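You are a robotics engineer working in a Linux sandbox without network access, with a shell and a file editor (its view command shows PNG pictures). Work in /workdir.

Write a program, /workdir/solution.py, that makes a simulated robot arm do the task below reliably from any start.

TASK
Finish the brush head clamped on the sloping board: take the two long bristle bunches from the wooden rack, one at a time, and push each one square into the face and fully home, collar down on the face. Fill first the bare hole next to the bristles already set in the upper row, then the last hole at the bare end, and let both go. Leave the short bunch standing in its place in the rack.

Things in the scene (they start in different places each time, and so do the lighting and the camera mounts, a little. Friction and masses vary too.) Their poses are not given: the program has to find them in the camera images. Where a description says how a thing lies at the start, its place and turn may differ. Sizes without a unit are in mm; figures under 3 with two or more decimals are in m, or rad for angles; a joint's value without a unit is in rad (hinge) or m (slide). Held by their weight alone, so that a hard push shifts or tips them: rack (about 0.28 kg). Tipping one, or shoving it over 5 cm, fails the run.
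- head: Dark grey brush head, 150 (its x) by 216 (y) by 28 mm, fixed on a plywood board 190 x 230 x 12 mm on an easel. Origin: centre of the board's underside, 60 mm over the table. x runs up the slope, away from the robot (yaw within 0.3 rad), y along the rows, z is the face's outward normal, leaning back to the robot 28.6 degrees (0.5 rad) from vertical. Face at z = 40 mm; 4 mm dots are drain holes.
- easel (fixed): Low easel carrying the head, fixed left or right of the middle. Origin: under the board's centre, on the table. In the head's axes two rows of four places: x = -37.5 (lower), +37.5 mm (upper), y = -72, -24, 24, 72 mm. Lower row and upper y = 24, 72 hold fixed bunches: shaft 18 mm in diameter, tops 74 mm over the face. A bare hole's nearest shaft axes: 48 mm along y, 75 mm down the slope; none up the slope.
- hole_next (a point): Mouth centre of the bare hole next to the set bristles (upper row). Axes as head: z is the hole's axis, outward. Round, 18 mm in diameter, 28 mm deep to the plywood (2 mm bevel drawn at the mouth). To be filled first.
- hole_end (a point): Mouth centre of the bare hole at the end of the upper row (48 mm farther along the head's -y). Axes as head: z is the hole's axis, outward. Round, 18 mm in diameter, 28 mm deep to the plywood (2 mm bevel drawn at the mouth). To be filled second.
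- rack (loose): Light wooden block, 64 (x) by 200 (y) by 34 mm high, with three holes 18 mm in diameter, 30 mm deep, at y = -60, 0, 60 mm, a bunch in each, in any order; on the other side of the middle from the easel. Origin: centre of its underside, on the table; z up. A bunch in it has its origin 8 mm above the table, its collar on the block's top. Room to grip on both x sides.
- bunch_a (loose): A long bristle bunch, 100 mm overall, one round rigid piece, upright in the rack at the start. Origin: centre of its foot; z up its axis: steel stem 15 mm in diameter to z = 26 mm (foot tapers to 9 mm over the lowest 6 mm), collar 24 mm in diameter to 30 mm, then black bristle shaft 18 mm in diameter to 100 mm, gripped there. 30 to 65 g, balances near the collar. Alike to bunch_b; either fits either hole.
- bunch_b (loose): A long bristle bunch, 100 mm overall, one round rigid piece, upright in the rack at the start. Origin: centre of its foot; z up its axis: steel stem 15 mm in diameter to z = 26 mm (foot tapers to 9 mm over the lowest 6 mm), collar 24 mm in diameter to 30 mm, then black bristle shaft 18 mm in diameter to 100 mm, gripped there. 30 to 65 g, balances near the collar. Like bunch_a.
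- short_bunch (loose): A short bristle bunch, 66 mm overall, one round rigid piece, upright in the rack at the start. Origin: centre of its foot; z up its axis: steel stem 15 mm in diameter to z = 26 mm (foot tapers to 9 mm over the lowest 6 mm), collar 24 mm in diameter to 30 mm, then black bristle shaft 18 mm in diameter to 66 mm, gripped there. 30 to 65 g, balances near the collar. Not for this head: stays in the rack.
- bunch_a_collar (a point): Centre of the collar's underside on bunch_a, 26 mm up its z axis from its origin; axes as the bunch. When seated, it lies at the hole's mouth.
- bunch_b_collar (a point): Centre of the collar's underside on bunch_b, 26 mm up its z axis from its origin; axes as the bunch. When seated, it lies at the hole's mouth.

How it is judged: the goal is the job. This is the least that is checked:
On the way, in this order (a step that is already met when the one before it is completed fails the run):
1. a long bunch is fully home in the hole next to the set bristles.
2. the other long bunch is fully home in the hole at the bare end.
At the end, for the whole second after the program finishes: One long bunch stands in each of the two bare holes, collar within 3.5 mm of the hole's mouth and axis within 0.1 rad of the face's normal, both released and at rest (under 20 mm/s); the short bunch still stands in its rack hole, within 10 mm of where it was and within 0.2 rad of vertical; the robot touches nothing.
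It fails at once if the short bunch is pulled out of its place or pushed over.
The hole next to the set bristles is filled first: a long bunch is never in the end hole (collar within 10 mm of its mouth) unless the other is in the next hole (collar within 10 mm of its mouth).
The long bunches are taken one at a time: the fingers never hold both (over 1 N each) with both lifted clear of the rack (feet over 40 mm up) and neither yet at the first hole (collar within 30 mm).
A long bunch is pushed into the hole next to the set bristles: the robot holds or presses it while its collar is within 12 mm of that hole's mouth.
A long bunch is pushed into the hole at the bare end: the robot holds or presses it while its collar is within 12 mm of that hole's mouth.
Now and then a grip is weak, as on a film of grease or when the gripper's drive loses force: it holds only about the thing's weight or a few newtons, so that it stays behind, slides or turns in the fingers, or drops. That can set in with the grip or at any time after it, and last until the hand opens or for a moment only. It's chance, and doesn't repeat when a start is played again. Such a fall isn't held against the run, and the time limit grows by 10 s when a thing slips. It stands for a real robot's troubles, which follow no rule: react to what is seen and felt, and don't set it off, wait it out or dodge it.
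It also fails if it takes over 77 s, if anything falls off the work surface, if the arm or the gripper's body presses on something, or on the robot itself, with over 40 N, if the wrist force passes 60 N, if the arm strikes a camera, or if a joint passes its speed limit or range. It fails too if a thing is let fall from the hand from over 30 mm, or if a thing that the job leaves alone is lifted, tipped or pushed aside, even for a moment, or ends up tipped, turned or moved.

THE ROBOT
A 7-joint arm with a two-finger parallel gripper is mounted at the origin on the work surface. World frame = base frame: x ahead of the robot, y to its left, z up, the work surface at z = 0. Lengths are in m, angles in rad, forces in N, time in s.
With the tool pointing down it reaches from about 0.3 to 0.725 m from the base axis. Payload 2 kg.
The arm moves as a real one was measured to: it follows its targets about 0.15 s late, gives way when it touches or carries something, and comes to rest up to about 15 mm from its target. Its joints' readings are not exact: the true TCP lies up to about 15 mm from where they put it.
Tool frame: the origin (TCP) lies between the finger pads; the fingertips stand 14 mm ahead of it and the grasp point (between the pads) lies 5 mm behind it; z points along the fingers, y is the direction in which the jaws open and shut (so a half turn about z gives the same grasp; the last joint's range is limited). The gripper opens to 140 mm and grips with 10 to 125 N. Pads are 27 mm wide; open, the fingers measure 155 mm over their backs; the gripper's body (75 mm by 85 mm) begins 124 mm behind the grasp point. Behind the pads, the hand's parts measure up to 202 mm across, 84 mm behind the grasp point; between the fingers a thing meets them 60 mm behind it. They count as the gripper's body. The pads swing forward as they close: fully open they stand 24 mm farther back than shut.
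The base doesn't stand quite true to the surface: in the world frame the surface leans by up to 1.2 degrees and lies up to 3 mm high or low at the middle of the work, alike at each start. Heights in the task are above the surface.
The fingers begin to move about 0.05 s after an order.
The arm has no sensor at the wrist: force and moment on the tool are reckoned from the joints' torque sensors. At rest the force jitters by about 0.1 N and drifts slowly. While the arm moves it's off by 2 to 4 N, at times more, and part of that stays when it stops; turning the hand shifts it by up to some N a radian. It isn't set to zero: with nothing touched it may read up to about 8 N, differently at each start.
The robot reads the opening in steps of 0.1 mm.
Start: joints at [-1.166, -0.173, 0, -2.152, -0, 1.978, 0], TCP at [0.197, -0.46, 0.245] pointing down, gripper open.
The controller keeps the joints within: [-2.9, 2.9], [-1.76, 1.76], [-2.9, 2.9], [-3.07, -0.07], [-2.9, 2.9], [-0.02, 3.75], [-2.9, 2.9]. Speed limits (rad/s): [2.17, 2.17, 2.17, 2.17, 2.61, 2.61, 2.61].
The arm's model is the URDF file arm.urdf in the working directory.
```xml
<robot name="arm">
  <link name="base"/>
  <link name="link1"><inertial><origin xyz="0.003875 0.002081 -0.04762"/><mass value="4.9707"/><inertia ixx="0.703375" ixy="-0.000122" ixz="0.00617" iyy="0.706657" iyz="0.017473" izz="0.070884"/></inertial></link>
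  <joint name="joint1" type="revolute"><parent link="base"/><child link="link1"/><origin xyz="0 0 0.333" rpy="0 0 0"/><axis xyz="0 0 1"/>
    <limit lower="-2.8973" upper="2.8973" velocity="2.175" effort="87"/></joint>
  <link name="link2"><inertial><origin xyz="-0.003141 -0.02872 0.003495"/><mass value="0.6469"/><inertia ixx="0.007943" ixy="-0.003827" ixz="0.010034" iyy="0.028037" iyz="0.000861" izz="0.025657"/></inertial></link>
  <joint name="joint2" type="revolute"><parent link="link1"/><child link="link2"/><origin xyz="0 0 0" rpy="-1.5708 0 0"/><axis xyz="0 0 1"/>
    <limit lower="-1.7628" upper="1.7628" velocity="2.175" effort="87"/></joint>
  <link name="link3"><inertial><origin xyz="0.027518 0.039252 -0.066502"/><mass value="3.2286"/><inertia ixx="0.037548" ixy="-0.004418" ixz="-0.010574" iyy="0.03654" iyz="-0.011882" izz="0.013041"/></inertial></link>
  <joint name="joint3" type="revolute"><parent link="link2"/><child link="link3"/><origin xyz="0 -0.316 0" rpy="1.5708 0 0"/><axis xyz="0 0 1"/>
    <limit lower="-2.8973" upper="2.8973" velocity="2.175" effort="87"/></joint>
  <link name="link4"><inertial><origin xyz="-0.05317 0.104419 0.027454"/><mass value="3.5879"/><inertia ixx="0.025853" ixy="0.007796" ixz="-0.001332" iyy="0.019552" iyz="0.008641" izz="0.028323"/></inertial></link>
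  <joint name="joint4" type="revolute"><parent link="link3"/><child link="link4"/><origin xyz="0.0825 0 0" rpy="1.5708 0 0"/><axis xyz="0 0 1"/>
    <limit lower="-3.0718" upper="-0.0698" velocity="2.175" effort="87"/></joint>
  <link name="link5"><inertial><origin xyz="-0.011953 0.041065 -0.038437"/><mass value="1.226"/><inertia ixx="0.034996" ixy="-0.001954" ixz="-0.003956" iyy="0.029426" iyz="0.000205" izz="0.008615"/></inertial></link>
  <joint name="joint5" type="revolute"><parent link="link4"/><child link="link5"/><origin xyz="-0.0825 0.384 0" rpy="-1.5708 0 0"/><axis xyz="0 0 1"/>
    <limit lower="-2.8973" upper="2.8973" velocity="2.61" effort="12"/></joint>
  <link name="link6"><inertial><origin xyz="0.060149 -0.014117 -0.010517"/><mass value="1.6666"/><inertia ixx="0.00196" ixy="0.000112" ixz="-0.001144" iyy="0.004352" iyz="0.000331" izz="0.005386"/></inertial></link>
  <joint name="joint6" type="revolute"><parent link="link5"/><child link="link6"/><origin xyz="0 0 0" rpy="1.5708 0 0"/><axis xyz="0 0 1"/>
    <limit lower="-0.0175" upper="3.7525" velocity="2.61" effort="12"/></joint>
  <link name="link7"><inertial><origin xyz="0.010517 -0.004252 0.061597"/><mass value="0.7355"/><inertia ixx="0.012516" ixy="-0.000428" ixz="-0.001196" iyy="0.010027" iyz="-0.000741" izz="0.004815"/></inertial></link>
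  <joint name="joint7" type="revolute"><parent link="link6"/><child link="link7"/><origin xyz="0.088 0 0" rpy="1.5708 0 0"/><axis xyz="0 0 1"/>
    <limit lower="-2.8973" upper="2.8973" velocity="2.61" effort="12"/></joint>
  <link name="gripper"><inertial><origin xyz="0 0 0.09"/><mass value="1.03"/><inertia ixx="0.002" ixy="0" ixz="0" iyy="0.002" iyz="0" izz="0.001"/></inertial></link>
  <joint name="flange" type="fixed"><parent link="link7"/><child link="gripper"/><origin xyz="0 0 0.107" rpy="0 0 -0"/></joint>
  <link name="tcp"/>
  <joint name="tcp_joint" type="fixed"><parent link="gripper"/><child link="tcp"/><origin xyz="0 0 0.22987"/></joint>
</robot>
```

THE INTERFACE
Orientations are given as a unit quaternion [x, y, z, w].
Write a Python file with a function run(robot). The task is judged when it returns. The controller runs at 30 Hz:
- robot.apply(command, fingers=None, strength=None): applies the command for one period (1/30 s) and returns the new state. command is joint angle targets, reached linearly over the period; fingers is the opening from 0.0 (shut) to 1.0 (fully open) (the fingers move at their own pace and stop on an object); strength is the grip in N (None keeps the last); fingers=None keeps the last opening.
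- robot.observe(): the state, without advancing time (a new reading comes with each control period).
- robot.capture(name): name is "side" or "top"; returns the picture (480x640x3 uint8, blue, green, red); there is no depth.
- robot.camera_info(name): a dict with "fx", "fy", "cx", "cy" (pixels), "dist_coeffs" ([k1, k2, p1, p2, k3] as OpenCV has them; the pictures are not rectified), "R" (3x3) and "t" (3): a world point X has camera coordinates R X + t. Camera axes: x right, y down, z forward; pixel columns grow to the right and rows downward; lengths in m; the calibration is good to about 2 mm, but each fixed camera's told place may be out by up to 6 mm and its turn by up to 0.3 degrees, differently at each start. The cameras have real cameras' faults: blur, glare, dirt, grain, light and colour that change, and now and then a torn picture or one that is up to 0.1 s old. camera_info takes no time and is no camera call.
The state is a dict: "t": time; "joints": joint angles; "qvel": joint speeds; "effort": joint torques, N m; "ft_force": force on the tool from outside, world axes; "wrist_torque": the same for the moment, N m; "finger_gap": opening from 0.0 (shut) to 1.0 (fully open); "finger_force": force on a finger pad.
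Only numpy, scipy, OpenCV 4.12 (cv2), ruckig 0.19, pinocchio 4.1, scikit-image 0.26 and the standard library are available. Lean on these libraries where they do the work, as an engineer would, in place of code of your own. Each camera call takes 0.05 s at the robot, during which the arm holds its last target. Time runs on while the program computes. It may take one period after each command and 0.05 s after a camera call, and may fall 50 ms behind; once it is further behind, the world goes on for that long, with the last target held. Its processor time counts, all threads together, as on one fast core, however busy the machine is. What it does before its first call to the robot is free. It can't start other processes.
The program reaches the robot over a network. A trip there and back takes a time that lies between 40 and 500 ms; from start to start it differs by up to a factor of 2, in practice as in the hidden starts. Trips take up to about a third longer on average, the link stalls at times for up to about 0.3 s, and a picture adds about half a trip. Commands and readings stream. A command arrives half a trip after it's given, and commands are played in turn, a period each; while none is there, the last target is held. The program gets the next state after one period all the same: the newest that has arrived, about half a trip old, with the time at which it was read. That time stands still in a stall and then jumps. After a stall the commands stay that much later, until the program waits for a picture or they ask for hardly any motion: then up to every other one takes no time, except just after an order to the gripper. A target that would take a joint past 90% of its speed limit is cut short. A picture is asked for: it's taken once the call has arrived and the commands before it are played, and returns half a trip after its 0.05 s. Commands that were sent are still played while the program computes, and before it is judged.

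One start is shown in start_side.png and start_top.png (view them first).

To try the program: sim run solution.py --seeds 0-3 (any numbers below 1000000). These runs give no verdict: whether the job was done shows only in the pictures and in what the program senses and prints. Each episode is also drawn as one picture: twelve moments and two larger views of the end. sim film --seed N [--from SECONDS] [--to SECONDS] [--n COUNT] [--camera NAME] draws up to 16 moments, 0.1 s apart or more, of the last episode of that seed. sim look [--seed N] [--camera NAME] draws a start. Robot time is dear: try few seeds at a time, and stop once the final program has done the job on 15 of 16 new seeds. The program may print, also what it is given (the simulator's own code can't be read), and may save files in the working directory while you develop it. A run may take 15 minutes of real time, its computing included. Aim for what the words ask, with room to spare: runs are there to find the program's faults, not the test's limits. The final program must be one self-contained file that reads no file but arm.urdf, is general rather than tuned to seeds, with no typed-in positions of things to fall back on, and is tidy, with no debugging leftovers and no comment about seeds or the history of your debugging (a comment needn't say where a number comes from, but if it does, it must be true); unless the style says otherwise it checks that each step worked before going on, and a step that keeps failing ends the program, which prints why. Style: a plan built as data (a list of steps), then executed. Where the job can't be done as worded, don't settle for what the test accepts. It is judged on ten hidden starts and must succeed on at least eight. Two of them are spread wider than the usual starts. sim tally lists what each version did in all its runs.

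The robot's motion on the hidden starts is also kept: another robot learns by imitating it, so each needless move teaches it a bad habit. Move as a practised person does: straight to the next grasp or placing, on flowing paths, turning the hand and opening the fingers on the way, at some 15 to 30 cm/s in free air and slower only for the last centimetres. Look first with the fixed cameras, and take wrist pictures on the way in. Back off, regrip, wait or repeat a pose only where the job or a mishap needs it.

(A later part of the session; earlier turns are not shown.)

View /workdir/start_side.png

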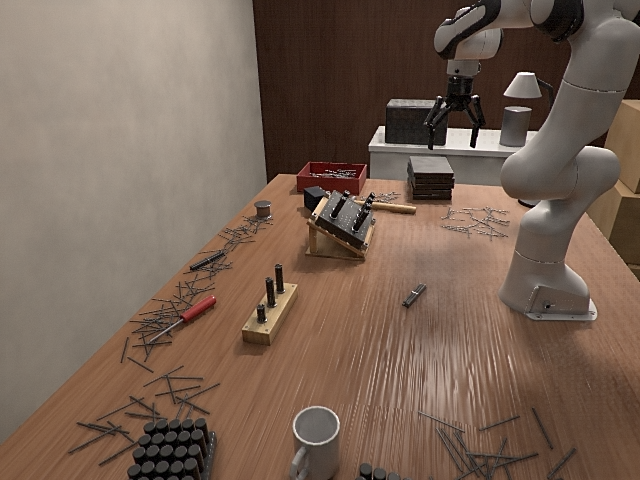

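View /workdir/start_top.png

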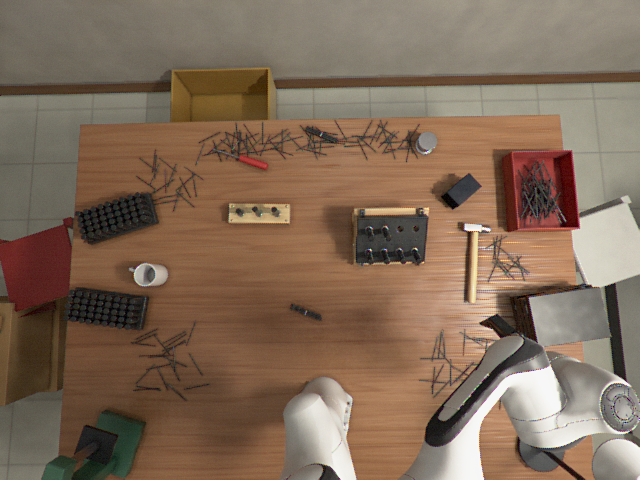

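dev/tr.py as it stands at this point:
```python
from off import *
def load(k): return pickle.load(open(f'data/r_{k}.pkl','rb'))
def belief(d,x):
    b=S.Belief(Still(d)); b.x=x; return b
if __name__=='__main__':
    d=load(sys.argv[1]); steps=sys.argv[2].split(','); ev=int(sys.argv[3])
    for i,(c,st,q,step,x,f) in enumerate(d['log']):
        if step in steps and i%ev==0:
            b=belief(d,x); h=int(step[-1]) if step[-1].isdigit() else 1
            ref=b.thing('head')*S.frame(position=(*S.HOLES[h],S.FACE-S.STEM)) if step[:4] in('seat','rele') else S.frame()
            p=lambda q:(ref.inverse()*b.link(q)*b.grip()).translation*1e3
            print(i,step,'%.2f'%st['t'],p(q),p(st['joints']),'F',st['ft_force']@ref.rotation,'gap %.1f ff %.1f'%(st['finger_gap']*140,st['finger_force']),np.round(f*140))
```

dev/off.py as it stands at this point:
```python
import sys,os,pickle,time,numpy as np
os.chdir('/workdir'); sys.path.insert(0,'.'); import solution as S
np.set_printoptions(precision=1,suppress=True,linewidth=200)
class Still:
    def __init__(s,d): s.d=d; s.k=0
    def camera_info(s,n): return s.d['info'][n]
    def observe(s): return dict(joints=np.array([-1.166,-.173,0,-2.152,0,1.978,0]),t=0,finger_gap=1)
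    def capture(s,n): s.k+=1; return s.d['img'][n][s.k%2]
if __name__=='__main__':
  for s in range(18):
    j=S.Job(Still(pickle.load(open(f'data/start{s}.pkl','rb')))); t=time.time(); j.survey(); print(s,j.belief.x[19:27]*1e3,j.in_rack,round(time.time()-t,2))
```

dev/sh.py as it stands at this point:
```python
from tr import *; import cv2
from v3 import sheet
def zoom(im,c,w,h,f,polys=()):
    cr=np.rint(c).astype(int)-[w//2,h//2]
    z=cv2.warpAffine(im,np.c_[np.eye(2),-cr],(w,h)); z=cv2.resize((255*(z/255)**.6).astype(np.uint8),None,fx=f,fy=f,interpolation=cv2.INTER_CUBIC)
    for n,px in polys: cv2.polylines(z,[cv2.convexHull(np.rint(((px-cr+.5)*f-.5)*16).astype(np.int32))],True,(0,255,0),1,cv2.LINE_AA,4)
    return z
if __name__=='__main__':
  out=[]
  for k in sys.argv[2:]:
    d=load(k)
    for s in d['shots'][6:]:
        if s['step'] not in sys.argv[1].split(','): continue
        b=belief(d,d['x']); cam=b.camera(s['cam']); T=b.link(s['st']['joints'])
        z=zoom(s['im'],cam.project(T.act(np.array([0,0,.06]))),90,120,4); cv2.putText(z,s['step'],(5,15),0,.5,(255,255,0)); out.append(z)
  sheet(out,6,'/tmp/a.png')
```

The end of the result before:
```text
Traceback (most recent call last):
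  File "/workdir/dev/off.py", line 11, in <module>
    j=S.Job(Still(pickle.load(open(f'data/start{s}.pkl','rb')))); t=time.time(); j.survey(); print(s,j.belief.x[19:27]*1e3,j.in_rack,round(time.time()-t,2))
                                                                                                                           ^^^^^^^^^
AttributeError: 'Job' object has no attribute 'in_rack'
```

```bash
cd /workdir; python3 - <<'E'
s=open('dev/off.py').read()
s=s[:s.index("if __name__")]+'''if __name__=='__main__':
  ms=S.View.misfit_by_shape; acc=[]
  def m2(self,*a): m=ms(self,*a); acc.append(np.round(m-m.min())); return m
  S.View.misfit_by_shape=m2
  up=S.Belief.update
  def u2(self,p,m,n):
    d=np.ravel(m)-np.ravel(p()); ok=up(self,p,m,n); acc.append((np.round(d,1),ok) if not ok else np.round(d,1)); return ok
  S.Belief.update=u2
  for s in range(18):
    j=S.Job(Still(pickle.load(open(f'data/start{s}.pkl','rb')))); t=time.time(); j.survey(); print(s,j.belief.x[19:27]*1e3,list(j.stock.values()).index(S.SHORT),round(time.time()-t,2),*acc[:2],acc[3],acc[5]); acc.clear()
'''
open('dev/off.py','w').write(s)
E
OMP_NUM_THREADS=1 python3 dev/off.py 2>&1 | cut -c1-190
```

```text
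0 [ 440.5 -223.6 -290.9   -0.3  633.1  125.6 -177.     0.2] 0 1.86 [  0. 104. 124.] [  0. 352. 332.] [2.7 1.5] [-0.6  0.6]
1 [ 572.9  274.   266.1    0.8  551.9  -69.2 -169.3   -0.5] 2 2.16 [98. 89.  0.] [134. 168.   0.] [-0.6 -1.1] [ 0.  -1.8]
2 [ 607.1 -188.  -244.5   -0.2  622.9  295.2 -347.     0.1] 2 2.12 [173. 178.   0.] [370. 382.   0.] [-0.7  0.9] [-0.6  0.5]
3 [ 445.7  206.7   41.5   -0.3  558.1 -273.3 -207.8    0.3] 1 1.67 [199.   0. 188.] [105.   0.  97.] [ 0.3 -0.8] [0.1 0.8]
4 [ 522.1 -222.8 -250.9   -0.1  575.9   68.5 -112.5    0. ] 0 2.09 [  0. 131. 127.] [  0. 115. 131.] [-2.   1.2] [-0.6  0.2]
5 [ 573.6  152.  -136.2    0.6  441.2  -75.4 -308.2   -0.5] 1 2.16 [75.  0. 35.] [266.   0. 234.] [-0.7  0.4] [ 0.7 -1.1]
6 [ 595.7 -305.   -74.     0.2  439.6  248.8  285.6   -0.2] 2 2.24 [173. 184.   0.] [197. 241.   0.] [-1.9  0.6] [ 1.  -0.5]
7 [ 447.3  141.6 -165.9   -0.2  547.2 -255.5  -17.4    0.1] 1 2.3 [187.   0. 163.] [112.   0. 120.] [-1.4  0.2] [-0.   0.4]
8 [ 541.  -209.4  170.9   -0.   534.1  176.2  -27.3    0.2] 2 2.19 [125. 134.   0.] [159. 221.   0.] [ 1.5 -1.9] [0.3 0.1]
9 [ 607.4  166.6  165.3    0.   472.  -142.1  493.1   -0.2] 2 2.12 [91. 79.  0.] [251. 260.   0.] [0.3 2.9] [1.5 0. ]
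10 [ 628.9 -136.3 -210.    -0.3  447.1  217.6  789.6    0.2] 0 1.86 [  0.  84. 100.] [  0. 158. 166.] [-0.3  1.5] [-0.7  0.6]
11 [ 427.1 -235.7 -277.    -0.   465.   276.6 -530.4    0.1] 0 2.08 [  0.  90. 104.] [  0. 366. 358.] [-5.5 -2.2] [-0.4  0.1]
12 [ 603.8  158.  -195.6   -0.1  435.3 -207.9  -75.2    0.1] 2 2.29 [129. 117.   0.] [70. 73.  0.] [-1.7 -1.1] [0.7 0.2]
13 [ 505.7  152.3 -146.5    0.5  517.5 -209.2 -439.    -0.4] 2 2.23 [127. 107.   0.] [209. 227.   0.] [ 2.  -0.2] [ 0.4 -1.1]
14 [ 591.7  266.5  216.8    0.4  435.4 -265.7 -380.8   -0.2] 0 1.64 [  0. 146. 144.] [ 0. 88. 83.] [-1.5 -0.9] [ 0.3 -1.3]
15 [ 612.  -176.9 -272.    -0.1  603.3  173.7 -254.3    0. ] 2 1.55 [190. 198.   0.] [226. 255.   0.] [0.8 0.6] [0.3 0.2]
16 [ 562.6   99.5  -97.     0.4  522.4 -139.2  598.4   -0.2] 1 1.62 [138.   0. 118.] [222.   0. 188.] [-3.3 -1. ] [ 0.9 -0.6]
17 [ 552.3 -220.1  -77.5   -0.1  476.1  261.2  101.3    0.4] 2 1.92 [122. 126.   0.] [116. 129.   0.] [-2.3 -4.3] [0.2 0.3]
```

```bash
cd /workdir; sim run rec.py --seeds 1-4
```

```text
seed 1: ran (23.07 s, 1.1 s of it while the program computed)
  peaks (forces smoothed over 0.04 s; joint_speed as a share of its limit): {'wrist_N': 16.41, 'joint_speed': 0.42}
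  printed:
    Both long bunches are home.
    survey:1.8 reach0:4.2 grasp0:0.3 carry0:2.4 line_up0:0.5 seat0:2.0 release0:0.2 reach1:3.2 grasp1:0.3 carry1:2.4 line_up1:0.6 seat1:2.3 release1:0.2 finish1:1.4
    reach0[-2.2  0.9] reach0[ 0.2  1.5 -0.   1.5] line_up0[-0.1 -0. ] line_up0[ 0.3 -0.3  0.3 -0.3] seat0[-0.3 -0.2 -5.3] line_up1[-0.   0.1] line_up1[ 0.4 -0.6  0.6 -0.6] head[   0. -165.] seat1[-0.6  1.4  3.8] head[   0. -193.]
    key 138348972 force drops [('carry0', 7.67)]
seed 2: ran (25.21 s, 0.67 s of it while the program computed)
  peaks (forces smoothed over 0.04 s; joint_speed as a share of its limit): {'wrist_N': 12.33, 'joint_speed': 0.48}
  printed:
    Both long bunches are home.
    survey:1.2 reach0:5.2 grasp0:0.3 carry0:2.9 line_up0:0.6 seat0:2.2 release0:0.2 reach1:3.6 grasp1:0.2 carry1:3.2 line_up1:0.7 seat1:2.1 release1:0.2 finish1:1.3
    reach0[-0.8 -3.7] reach0[-0.2  0.7 -0.2  0.7] line_up0[ 0.2 -0.5] line_up0[0.2 0.4 0.4 0.6] seat0[0.5 0.4 1.7] line_up1[ 0.3 -0.2] line_up1[-0.2  0.6 -0.1  0.7] head[  0. -99.] seat1[ 0.7 -0.4  0.8] head[  0. -63.]
    key 104978746 force drops []
seed 3: ran (26.32 s, 1.29 s of it while the program computed)
  peaks (forces smoothed over 0.04 s; joint_speed as a share of its limit): {'wrist_N': 17.09, 'joint_speed': 0.56}
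  printed:
    Trying again at carry: the grip faded.
    Both long bunches are home.
    survey:1.7 reach0:3.8 grasp0:0.2 carry0:2.8 line_up0:0.5 seat0:2.0 release0:0.3 reach1:3.8 grasp1:0.3 carry1:1.9 reach1:0.3 grasp1:0.3 carry1:3.0 line_up1:0.5 seat1:2.0 release1:0.2 finish1:1.2
    reach0[ 1.3 -1.1] reach0[-0.1 -0.4 -0.3 -0.4] line_up0[-1.1  0.8] line_up0[0.9 0.4 1.  0.4] seat0[ 1.5 -1.2  0.2] line_up1[-0.2 -0. ] line_up1[0.2 0.  0.2 0. ] head[   0. -243.] seat1[ 0.6 -0.9  0.3] head[   0. -203.]
    key 114787487 force drops [('carry1', 15.69)]
seed 4: ran (23.56 s, 0.53 s of it while the program computed)
  peaks (forces smoothed over 0.04 s; joint_speed as a share of its limit): {'wrist_N': 12.81, 'joint_speed': 0.47}
  printed:
    Both long bunches are home.
    survey:1.2 reach0:5.0 grasp0:0.3 carry0:2.5 line_up0:0.5 seat0:2.1 release0:0.2 reach1:3.2 grasp1:0.3 carry1:2.8 line_up1:0.5 seat1:2.1 release1:0.2 finish1:1.4
    reach0[-0.1  0.7] reach0[0.1 0.7 0.  0.7] line_up0[-1.3 -0.6] line_up0[-0.3  0.  -0.3  0. ] seat0[ 0.3 -0.1  1.6] line_up1[-0.1  0.1] line_up1[-0.1 -0.2  0.  -0.1] head[  0. -63.] seat1[ 0.  -0.7  0.8] head[  0. -44.]
    key 104234479 force drops []
seed 1 drawn, picture: /workdir/pics/film_28_1.png
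seed 2 drawn, picture: /workdir/pics/film_28_2.png
seed 3 drawn, picture: /workdir/pics/film_28_3.png
seed 4 drawn, picture: /workdir/pics/film_28_4.png
4 run
```

```bash
cd /workdir; python3 dev/tr.py 138348972 carry0 3 | sed -n 4,30p;  python3 dev/tr.py 138348972 seat0,release0 2; python3 dev/tr.py 114787487 carry1,reach1,grasp1 3 | sed -n 34,68p
```

View /workdir/pics/film_28_3.png

```text
Traceback (most recent call last):
  File "/workdir/dev/tr.py", line 12, in <module>
    print(i,step,'%.2f'%st['t'],p(q),p(st['joints']),'F',st['ft_force']@ref.rotation,'gap %.1f ff %.1f'%(st['finger_gap']*140,st['finger_force']),np.round(f*140))
                                ~^^^
  File "/workdir/dev/tr.py", line 11, in <lambda>
    p=lambda q:(ref.inverse()*b.link(q)*b.grip()).translation*1e3
                              ^^^^^^
AttributeError: 'Belief' object has no attribute 'link'
Traceback (most recent call last):
  File "/workdir/dev/tr.py", line 12, in <module>
    print(i,step,'%.2f'%st['t'],p(q),p(st['joints']),'F',st['ft_force']@ref.rotation,'gap %.1f ff %.1f'%(st['finger_gap']*140,st['finger_force']),np.round(f*140))
                                ~^^^
  File "/workdir/dev/tr.py", line 11, in <lambda>
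    p=lambda q:(ref.inverse()*b.link(q)*b.grip()).translation*1e3
                              ^^^^^^
AttributeError: 'Belief' object has no attribute 'link'
Traceback (most recent call last):
  File "/workdir/dev/tr.py", line 12, in <module>
    print(i,step,'%.2f'%st['t'],p(q),p(st['joints']),'F',st['ft_force']@ref.rotation,'gap %.1f ff %.1f'%(st['finger_gap']*140,st['finger_force']),np.round(f*140))
                                ~^^^
  File "/workdir/dev/tr.py", line 11, in <lambda>
    p=lambda q:(ref.inverse()*b.link(q)*b.grip()).translation*1e3
                              ^^^^^^
AttributeError: 'Belief' object has no attribute 'link'
```

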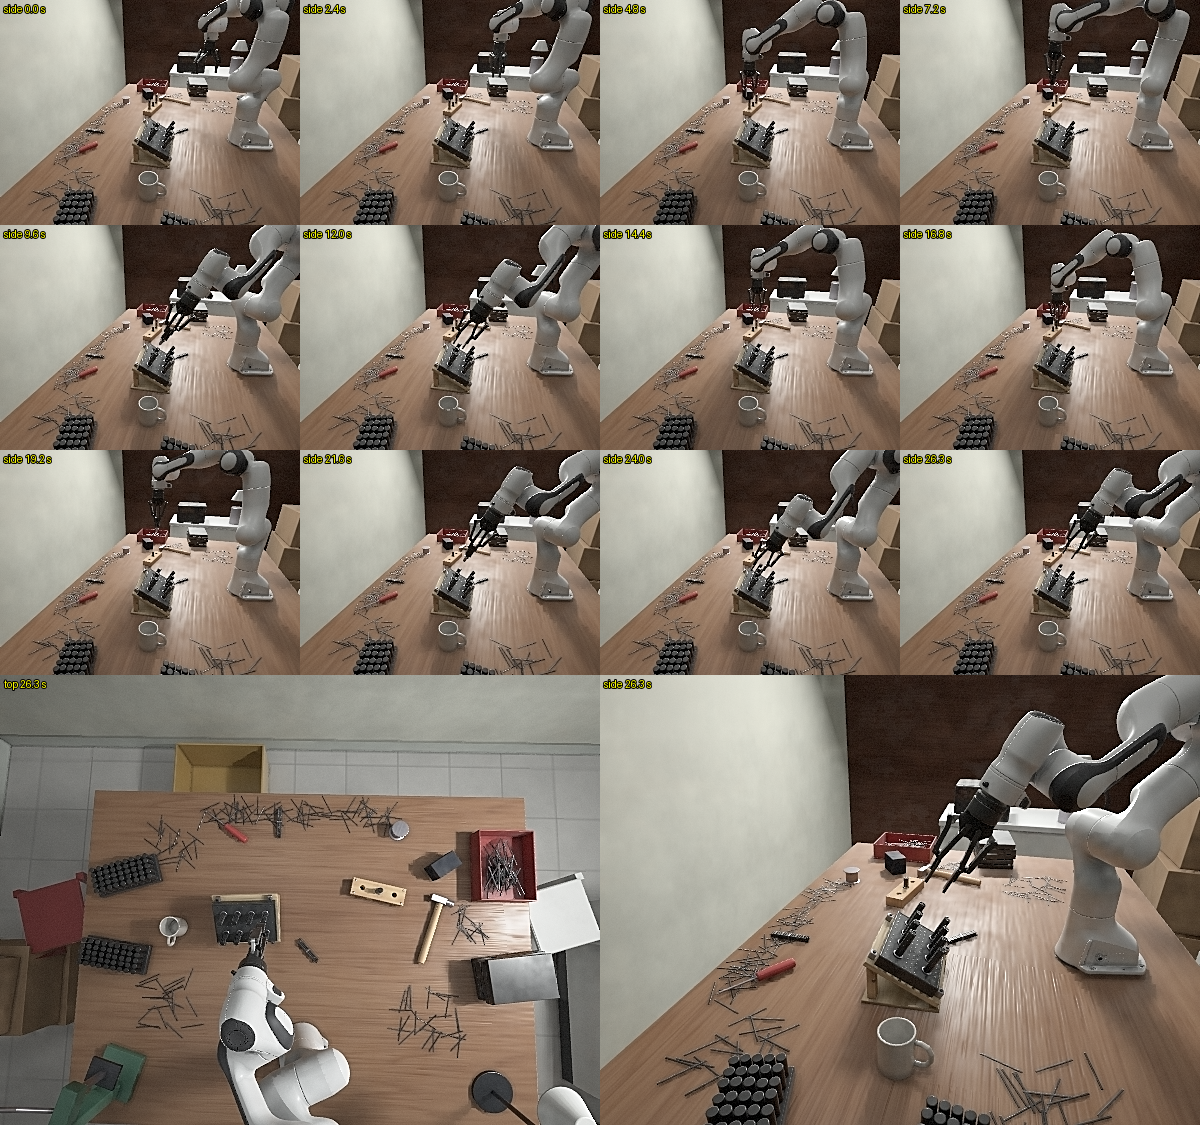

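```bash
cd /workdir; sed -i 's/b\.link(q)/S.link_pose(b.true(q))/' dev/tr.py; sed -i "s/b\.link(s\['st'\]\['joints'\])/S.link_pose(b.true(s['st']['joints']))/" dev/sh.py; python3 dev/tr.py 138348972 carry0 3 | sed -n 7,22p;  python3 dev/tr.py 138348972 seat0,release0 2; python3 dev/tr.py 114787487 carry1,reach1,grasp1 3 | sed -n 38,66p
```

```text
144 carry0 7.01 [551.6 -72.3 131. ] [553.8 -74.1  87.3] F [-0.1 -2.3 -0.7] gap 16.6 ff 48.6 0.0
147 carry0 7.10 [551.4 -71.3 158.1] [552.7 -73.3 113.6] F [-1.5 -1.9 -0.8] gap 16.6 ff 48.6 0.0
150 carry0 7.20 [551.1 -67.1 181.6] [552.  -72.5 140.7] F [-0.4 -2.8 -1.1] gap 16.6 ff 48.6 0.0
153 carry0 7.30 [550.8 -56.6 198.2] [552.  -70.7 166.5] F [-0.5 -2.2 -1.4] gap 16.6 ff 48.6 0.0
156 carry0 7.40 [550.6 -38.8 206.7] [552.2 -64.6 187.8] F [ 0.6 -2.8 -0.3] gap 16.6 ff 48.6 0.0
159 carry0 7.50 [550.5 -14.9 208.5] [552.2 -51.5 201.8] F [ 0.4 -2.8  0.9] gap 16.6 ff 48.6 0.0
162 carry0 7.61 [550.3  12.1 207.1] [549.3 -28.3 207.7] F [-0.  -2.3 -0.9] gap 16.6 ff 50.7 0.0
165 carry0 7.71 [550.1  39.7 205.1] [549.8  -2.  206.9] F [ 0.3 -2.2  0.5] gap 17.8 ff 3.3 0.0
168 carry0 7.81 [549.9  67.3 203.1] [550.   25.7 204.2] F [-0.4 -2.4 -0.5] gap 16.3 ff 51.6 0.0
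171 carry0 7.90 [549.7  94.9 201.3] [550.1  50.9 202.3] F [-0.8 -2.5 -0.8] gap 16.3 ff 51.6 0.0
174 carry0 8.01 [549.4 122.5 199.6] [549.9  81.3 200.6] F [-0.2 -2.3 -1. ] gap 16.3 ff 51.7 0.0
177 carry0 8.11 [549.1 150.1 198. ] [549.5 109.3 199. ] F [-0.4 -2.8 -0.2] gap 16.3 ff 51.7 0.0
180 carry0 8.21 [548.8 177.7 196.4] [549.3 136.3 197.2] F [-1.1 -1.6 -0.8] gap 16.3 ff 51.7 0.0
183 carry0 8.30 [548.4 203.5 195.1] [549.  161.4 195.6] F [-0.8 -3.7 -0.4] gap 16.3 ff 51.7 0.0
186 carry0 8.40 [548.1 223.3 194.2] [548.6 188.8 194. ] F [-1.5 -1.3 -1.2] gap 16.3 ff 51.8 0.0
189 carry0 8.50 [547.9 235.2 193.6] [547.6 213.4 192.9] F [-1.9 -1.5 -0.5] gap 16.3 ff 51.8 0.0
200 seat0 9.29 [ -0.1  -0.  120.9] [ -0.8  -0.3 119.4] F [-2.5 -1.5  1.2] gap 16.3 ff 51.8 0.0
202 seat0 9.37 [ -0.1  -0.  119.2] [ -0.8  -0.3 119.4] F [-2.5 -1.7  1.2] gap 16.3 ff 51.8 0.0
204 seat0 9.43 [ -0.1  -0.  114.5] [ -0.8  -0.3 119.4] F [-2.4 -1.8  1.4] gap 16.3 ff 51.8 0.0
206 seat0 9.50 [ -0.1  -0.  106.3] [ -0.8  -0.1 118.7] F [-1.9 -2.3  2.2] gap 16.3 ff 51.8 0.0
208 seat0 9.57 [-0.  -0.  94.6] [ -0.9   0.4 115.6] F [-1.7 -1.4  2.9] gap 16.3 ff 51.8 0.0
210 seat0 9.62 [-0.  -0.  81.1] [ -1.1   0.5 109.9] F [-1.2 -1.1  3.6] gap 16.3 ff 51.8 0.0
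212 seat0 9.69 [-0.  -0.  68.4] [-1.4 -0.1 99.6] F [-0.7 -0.6  2.7] gap 16.3 ff 51.8 0.0
214 seat0 9.77 [-0.  -0.  57.7] [-1.6 -0.9 84.1] F [-3.6 -1.2  3. ] gap 16.3 ff 51.8 0.0
216 seat0 9.83 [-0.  -0.  49.3] [-1.5 -1.5 69.8] F [-2.8 -2.1  0.2] gap 16.3 ff 51.8 0.0
218 seat0 9.89 [ 0.  -0.  42.7] [-1.1 -1.6 59. ] F [-3.6 -0.6 -0.9] gap 16.3 ff 51.8 0.0
220 seat0 9.97 [ 0.  -0.  37.4] [-0.3 -1.5 48.4] F [-3.4 -2.4 -1.4] gap 16.3 ff 51.8 0.0
222 seat0 10.03 [ 0.  -0.  33.3] [ 0.2 -1.3 41.7] F [-1.8 -1.9  0.5] gap 16.3 ff 51.8 0.0
224 seat0 10.09 [ 0. -0. 30.] [ 0.5 -1.2 37.3] F [-1.6 -1.9  0.3] gap 16.3 ff 51.8 0.0
226 seat0 10.17 [ 0.  -0.  26.6] [ 0.6 -1.1 33. ] F [-0.7 -2.2  1.1] gap 16.3 ff 51.8 0.0
228 seat0 10.23 [ 0.  -0.  23.3] [ 0.5 -1.  30. ] F [-1.8 -2.3  0.2] gap 16.3 ff 51.8 0.0
230 seat0 10.30 [ 0. -0. 20.] [ 0.3 -1.1 27.2] F [-1.8 -1.9  0.2] gap 16.3 ff 51.8 0.0
232 seat0 10.37 [ 0.  -0.  16.6] [-0.  -0.6 24.1] F [-1.5 -1.7  1.2] gap 16.3 ff 52.0 0.0
234 seat0 10.43 [ 0.  -0.  13.3] [-0.4 -0.2 21.1] F [-1.5 -1.4  1.7] gap 16.3 ff 52.0 0.0
236 seat0 10.50 [ 0. -0. 10.] [-0.6 -0.4 17.2] F [-0.1 -0.3  1.3] gap 16.3 ff 52.0 0.0
238 seat0 10.57 [ 0.  -0.   6.9] [-0.4 -0.4 13.7] F [-2.  -0.2  1. ] gap 16.3 ff 52.0 0.0
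240 seat0 10.62 [ 0.  -0.   4.3] [-0.4 -0.4 10.6] F [-1.8 -1.7 -0.5] gap 16.3 ff 52.0 0.0
242 seat0 10.70 [ 0.  -0.   2.3] [-0.4 -0.4  6.9] F [-2.3 -1.1  0.2] gap 16.3 ff 52.0 0.0
244 seat0 10.75 [ 0. -0.  1.] [ 0.1 -0.3  5.2] F [-10.3  -3.2  26.4] gap 16.3 ff 54.8 0.0
246 seat0 10.83 [ 0.  -0.   0.4] [ 0.4 -0.2  5.4] F [-4.  -2.2  8.5] gap 16.3 ff 52.7 0.0
248 seat0 10.89 [ 0.  -0.   0.3] [ 0.3 -0.2  5.4] F [-3.5 -2.   8.3] gap 16.3 ff 52.7 0.0
250 seat0 10.97 [ 0.  -0.   2.9] [ 0.3 -0.2  5.4] F [-3.5 -1.9  8.1] gap 16.3 ff 52.7 0.0
252 seat0 11.03 [ 0.  -0.   4.2] [ 0.3 -0.2  5.4] F [-3.4 -1.9  8. ] gap 16.3 ff 52.7 0.0
254 seat0 11.10 [-0.  -0.   4.8] [ 0.3 -0.3  5.3] F [-3.8 -1.9 10.6] gap 16.3 ff 52.9 0.0
256 seat0 11.17 [-0.  0.  5.] [ 0.2 -0.3  5.3] F [-4.2 -2.3 14.8] gap 16.3 ff 53.2 0.0
258 seat0 11.22 [-0.  0.  5.] [ 0.1 -0.3  5.2] F [-4.5 -2.3 16.5] gap 16.3 ff 53.3 0.0
260 release0 11.30 [ 0.2 -0.5  0.9] [ 0.4 -0.8  1.2] F [-4.5 -2.3 16.4] gap 16.3 ff 53.3 42.0
262 release0 11.36 [ 0.2 -0.5  0.9] [ 0.4 -0.8  1.2] F [-4.7 -2.3 15.1] gap 16.3 ff 53.3 42.0
264 release0 11.43 [ 0.2 -0.5  0.9] [ 0.4 -1.1  0.8] F [-1.6 -2.5  0.8] gap 30.4 ff 0.0 42.0
384 grasp1 15.19 [ 544.4 -328.8    8.8] [ 544.6 -329.8    9.3] F [ 0.9 -1.1  0.5] gap 42.0 ff 0.0 0.0
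387 grasp1 15.29 [ 544.4 -328.8    8.8] [ 544.6 -329.8    9.2] F [ 0.8 -1.   1.1] gap 42.0 ff 0.0 0.0
390 grasp1 15.39 [ 544.4 -328.8    8.8] [ 544.5 -329.7    9.1] F [ 0.9 -1.2  1.1] gap 25.9 ff 0.0 0.0
393 carry1 15.49 [ 544.3 -327.7    8.5] [ 544.8 -328.9    8.8] F [ 0.7 -0.9  1.3] gap 16.7 ff 48.6 0.0
396 carry1 15.59 [ 544.3 -327.7   10.4] [ 544.8 -329.     8.8] F [ 1.  -1.1  0.9] gap 16.7 ff 48.6 0.0
399 carry1 15.69 [ 544.2 -327.7   18.7] [ 544.9 -329.     8.8] F [ 1.5 -0.9 -0.3] gap 17.4 ff 20.0 0.0
402 carry1 15.79 [ 544.1 -327.7   32.5] [ 545.4 -329.3    9.5] F [ 1.8 -1.2 -1. ] gap 17.8 ff 3.7 0.0
405 carry1 15.90 [ 544.  -327.6   39.8] [ 546.1 -329.8   17.9] F [-0.1 -1.  -2.1] gap 17.8 ff 3.1 0.0
408 carry1 16.00 [ 544.  -327.6   40.1] [ 545.9 -329.8   33.4] F [ 1.4 -0.5 -0.2] gap 17.8 ff 2.2 0.0
411 carry1 16.09 [ 544.  -327.7   39.8] [ 545.4 -329.5   41. ] F [ 0.3 -0.7 -1.2] gap 17.7 ff 3.1 0.0
414 carry1 16.20 [ 544.  -327.8   38.3] [ 544.7 -329.1   41. ] F [ 0.6 -1.  -1.1] gap 17.7 ff 3.4 0.0
417 carry1 16.29 [ 544.  -328.    35.4] [ 544.7 -329.1   41. ] F [ 0.6 -1.  -0.7] gap 17.7 ff 3.4 0.0
420 carry1 16.39 [ 544.1 -328.4   31.2] [ 543.8 -328.6   39.9] F [ 0.7 -1.1  0.6] gap 17.7 ff 3.5 0.0
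423 carry1 16.49 [ 544.2 -328.6   26.2] [ 543.5 -328.5   36.5] F [ 0.3 -0.9  0.8] gap 17.7 ff 3.8 0.0
426 carry1 16.58 [ 544.2 -328.7   21.2] [ 543.6 -328.7   31.6] F [ 0.1  0.9 -0.1] gap 17.7 ff 4.2 0.0
429 carry1 16.69 [ 544.3 -328.7   16.4] [ 543.8 -329.1   25.5] F [-0.5 -0.5  0.4] gap 17.7 ff 4.8 0.0
432 carry1 16.80 [ 544.3 -328.7   12.5] [ 543.8 -329.2   20. ] F [-0.6 -1.   0.1] gap 17.8 ff 3.5 0.0
435 carry1 16.90 [ 544.3 -328.7   10. ] [ 543.9 -329.2   15.5] F [-0.2  0.3  1.2] gap 17.8 ff 3.5 0.0
438 carry1 16.99 [ 544.4 -328.8    9. ] [ 544.  -329.3   12.3] F [0.4 0.8 1.1] gap 17.8 ff 3.5 0.0
441 carry1 17.09 [ 544.4 -328.8    8.8] [ 544.  -329.3   10.1] F [1.1 0.5 1.6] gap 17.8 ff 3.5 0.0
444 carry1 17.19 [ 544.4 -328.8    8.8] [ 544.  -329.3    9.4] F [1.5 0.9 1.9] gap 17.8 ff 3.5 42.0
447 carry1 17.29 [ 544.4 -328.8    8.8] [ 544.  -329.3    9.3] F [1.6 0.9 1.8] gap 18.4 ff 0.0 42.0
450 reach1 17.39 [ 544.4 -329.8    9.2] [ 543.9 -330.2    9.5] F [1.  1.3 2. ] gap 40.8 ff 0.0 42.0
453 reach1 17.49 [ 544.4 -329.2    9.1] [ 543.9 -330.2    9.2] F [1.  1.3 1.7] gap 42.0 ff 0.0 42.0
456 reach1 17.60 [ 544.4 -328.8    8.8] [ 543.9 -330.2    9.1] F [1.2 1.2 1.6] gap 42.0 ff 0.0 42.0
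459 reach1 17.69 [ 544.4 -328.8    8.8] [ 543.9 -330.1    9. ] F [1.1 1.3 1.7] gap 42.0 ff 0.0 42.0
462 grasp1 17.80 [ 544.4 -328.8    8.8] [ 543.8 -330.     8.7] F [1.2 1.3 1.5] gap 42.0 ff 0.0 0.0
465 grasp1 17.90 [ 544.4 -328.8    8.8] [ 543.9 -329.9    8.7] F [1.5 1.4 1.4] gap 32.1 ff 0.0 0.0
468 grasp1 17.99 [ 544.4 -328.8    8.8] [ 544.2 -329.9    8.9] F [1.4 1.4 1.7] gap 16.7 ff 48.5 0.0
```

```bash
cd /workdir/dev; cat > held.py <<'E'
from sh import *; import glob
import pinocchio as pin
def job_at(d,i):
    """job as it was when shots i (top) and i+1 (side) were taken, after the look"""
    j=S.Job(Still(d)); a,b=d['shots'][i:i+2]
    j.empty={n:S.brightness_and_warmth(np.median([s['im'] for s in d['shots'][:6] if s['cam']==n],axis=0)) for n in S.CAMERAS}
    j.seen={s['cam']:S.brightness_and_warmth(s['im']) for s in(a,b)}; j.arm.state=b['st']; j.arm.opening=a['opening']
    j.belief.x=a['x'].copy(); j.belief.P=a['P'].copy(); j.belief.hold=pin.SE3(a['hold']); j.stock=a['stock']; j.sight_cap(); j.sight_hand(); return j
if __name__=='__main__':
  out=[]
  for f in sys.argv[1:]:
    d=load(f)
    for i,s in enumerate(d['shots']):
        if s['step'][:4]=='line' and s['cam']=='top':
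            j=job_at(d,i); x0=j.belief.x[27:].copy(); j.source=S.Source(None,swings=1); j.slipped=True; t=time.time(); j.sight_held_bunch()
            print(f,s['step'],x0*1e3,j.belief.x[27:]*1e3,np.sqrt(np.diag(j.belief.P)[27:])*1e3,round(time.time()-t,2))
            T=j.arm.pose()*j.belief.grip()
            for c,n in enumerate(S.CAMERAS):
                cam=j.belief.camera(n); out.append(zoom(d['shots'][i+c]['im'],cam.project(T.act(.03*S.Z)),50,50,6,cam.outline([S.rod('a',(0,0),.0075,0,.026),S.rod('a',(0,0),.009,.03,.1)],T)))
  sheet(out,6,'/tmp/a.png')
E
python3 held.py 138348972 104978746 114787487 104234479
```

View /tmp/a.png

```text
138348972 line_up0 [-0.5 -0.2  0. ] [ 0.7 -7.5 -1.2] [ 1.9  3.1 56.5] 0.29
138348972 line_up1 [-0.8 -0.2  0.1] [ 0.3 -1.4 -8.1] [ 2.1  3.3 66.1] 0.26
104978746 line_up0 [-0.3  0.1  0. ] [ 0.1 -2.2 -4.5] [ 2.   5.3 89.8] 0.24
104978746 line_up1 [-0.4 -0.   0. ] [ 0.1 -1.1 -5.4] [ 2.   4.6 84. ] 0.24
114787487 line_up0 [ 1.  -0.2 -0.1] [ 0.5 -2.  28.8] [ 2.3  4.2 89.6] 0.27
114787487 line_up1 [-0.9 -0.1  0.1] [ 0.3 -1.2 57.8] [ 2.3  3.1 85.4] 0.23
104234479 line_up0 [ 0.1 -0.2 -0. ] [ 0.3  0.6 49.7] [ 2.   4.4 81.5] 0.25
104234479 line_up1 [ 0.  -0.3 -0. ] [  0.4  -1.7 -24.4] [ 2.   5.2 92. ] 0.25
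```

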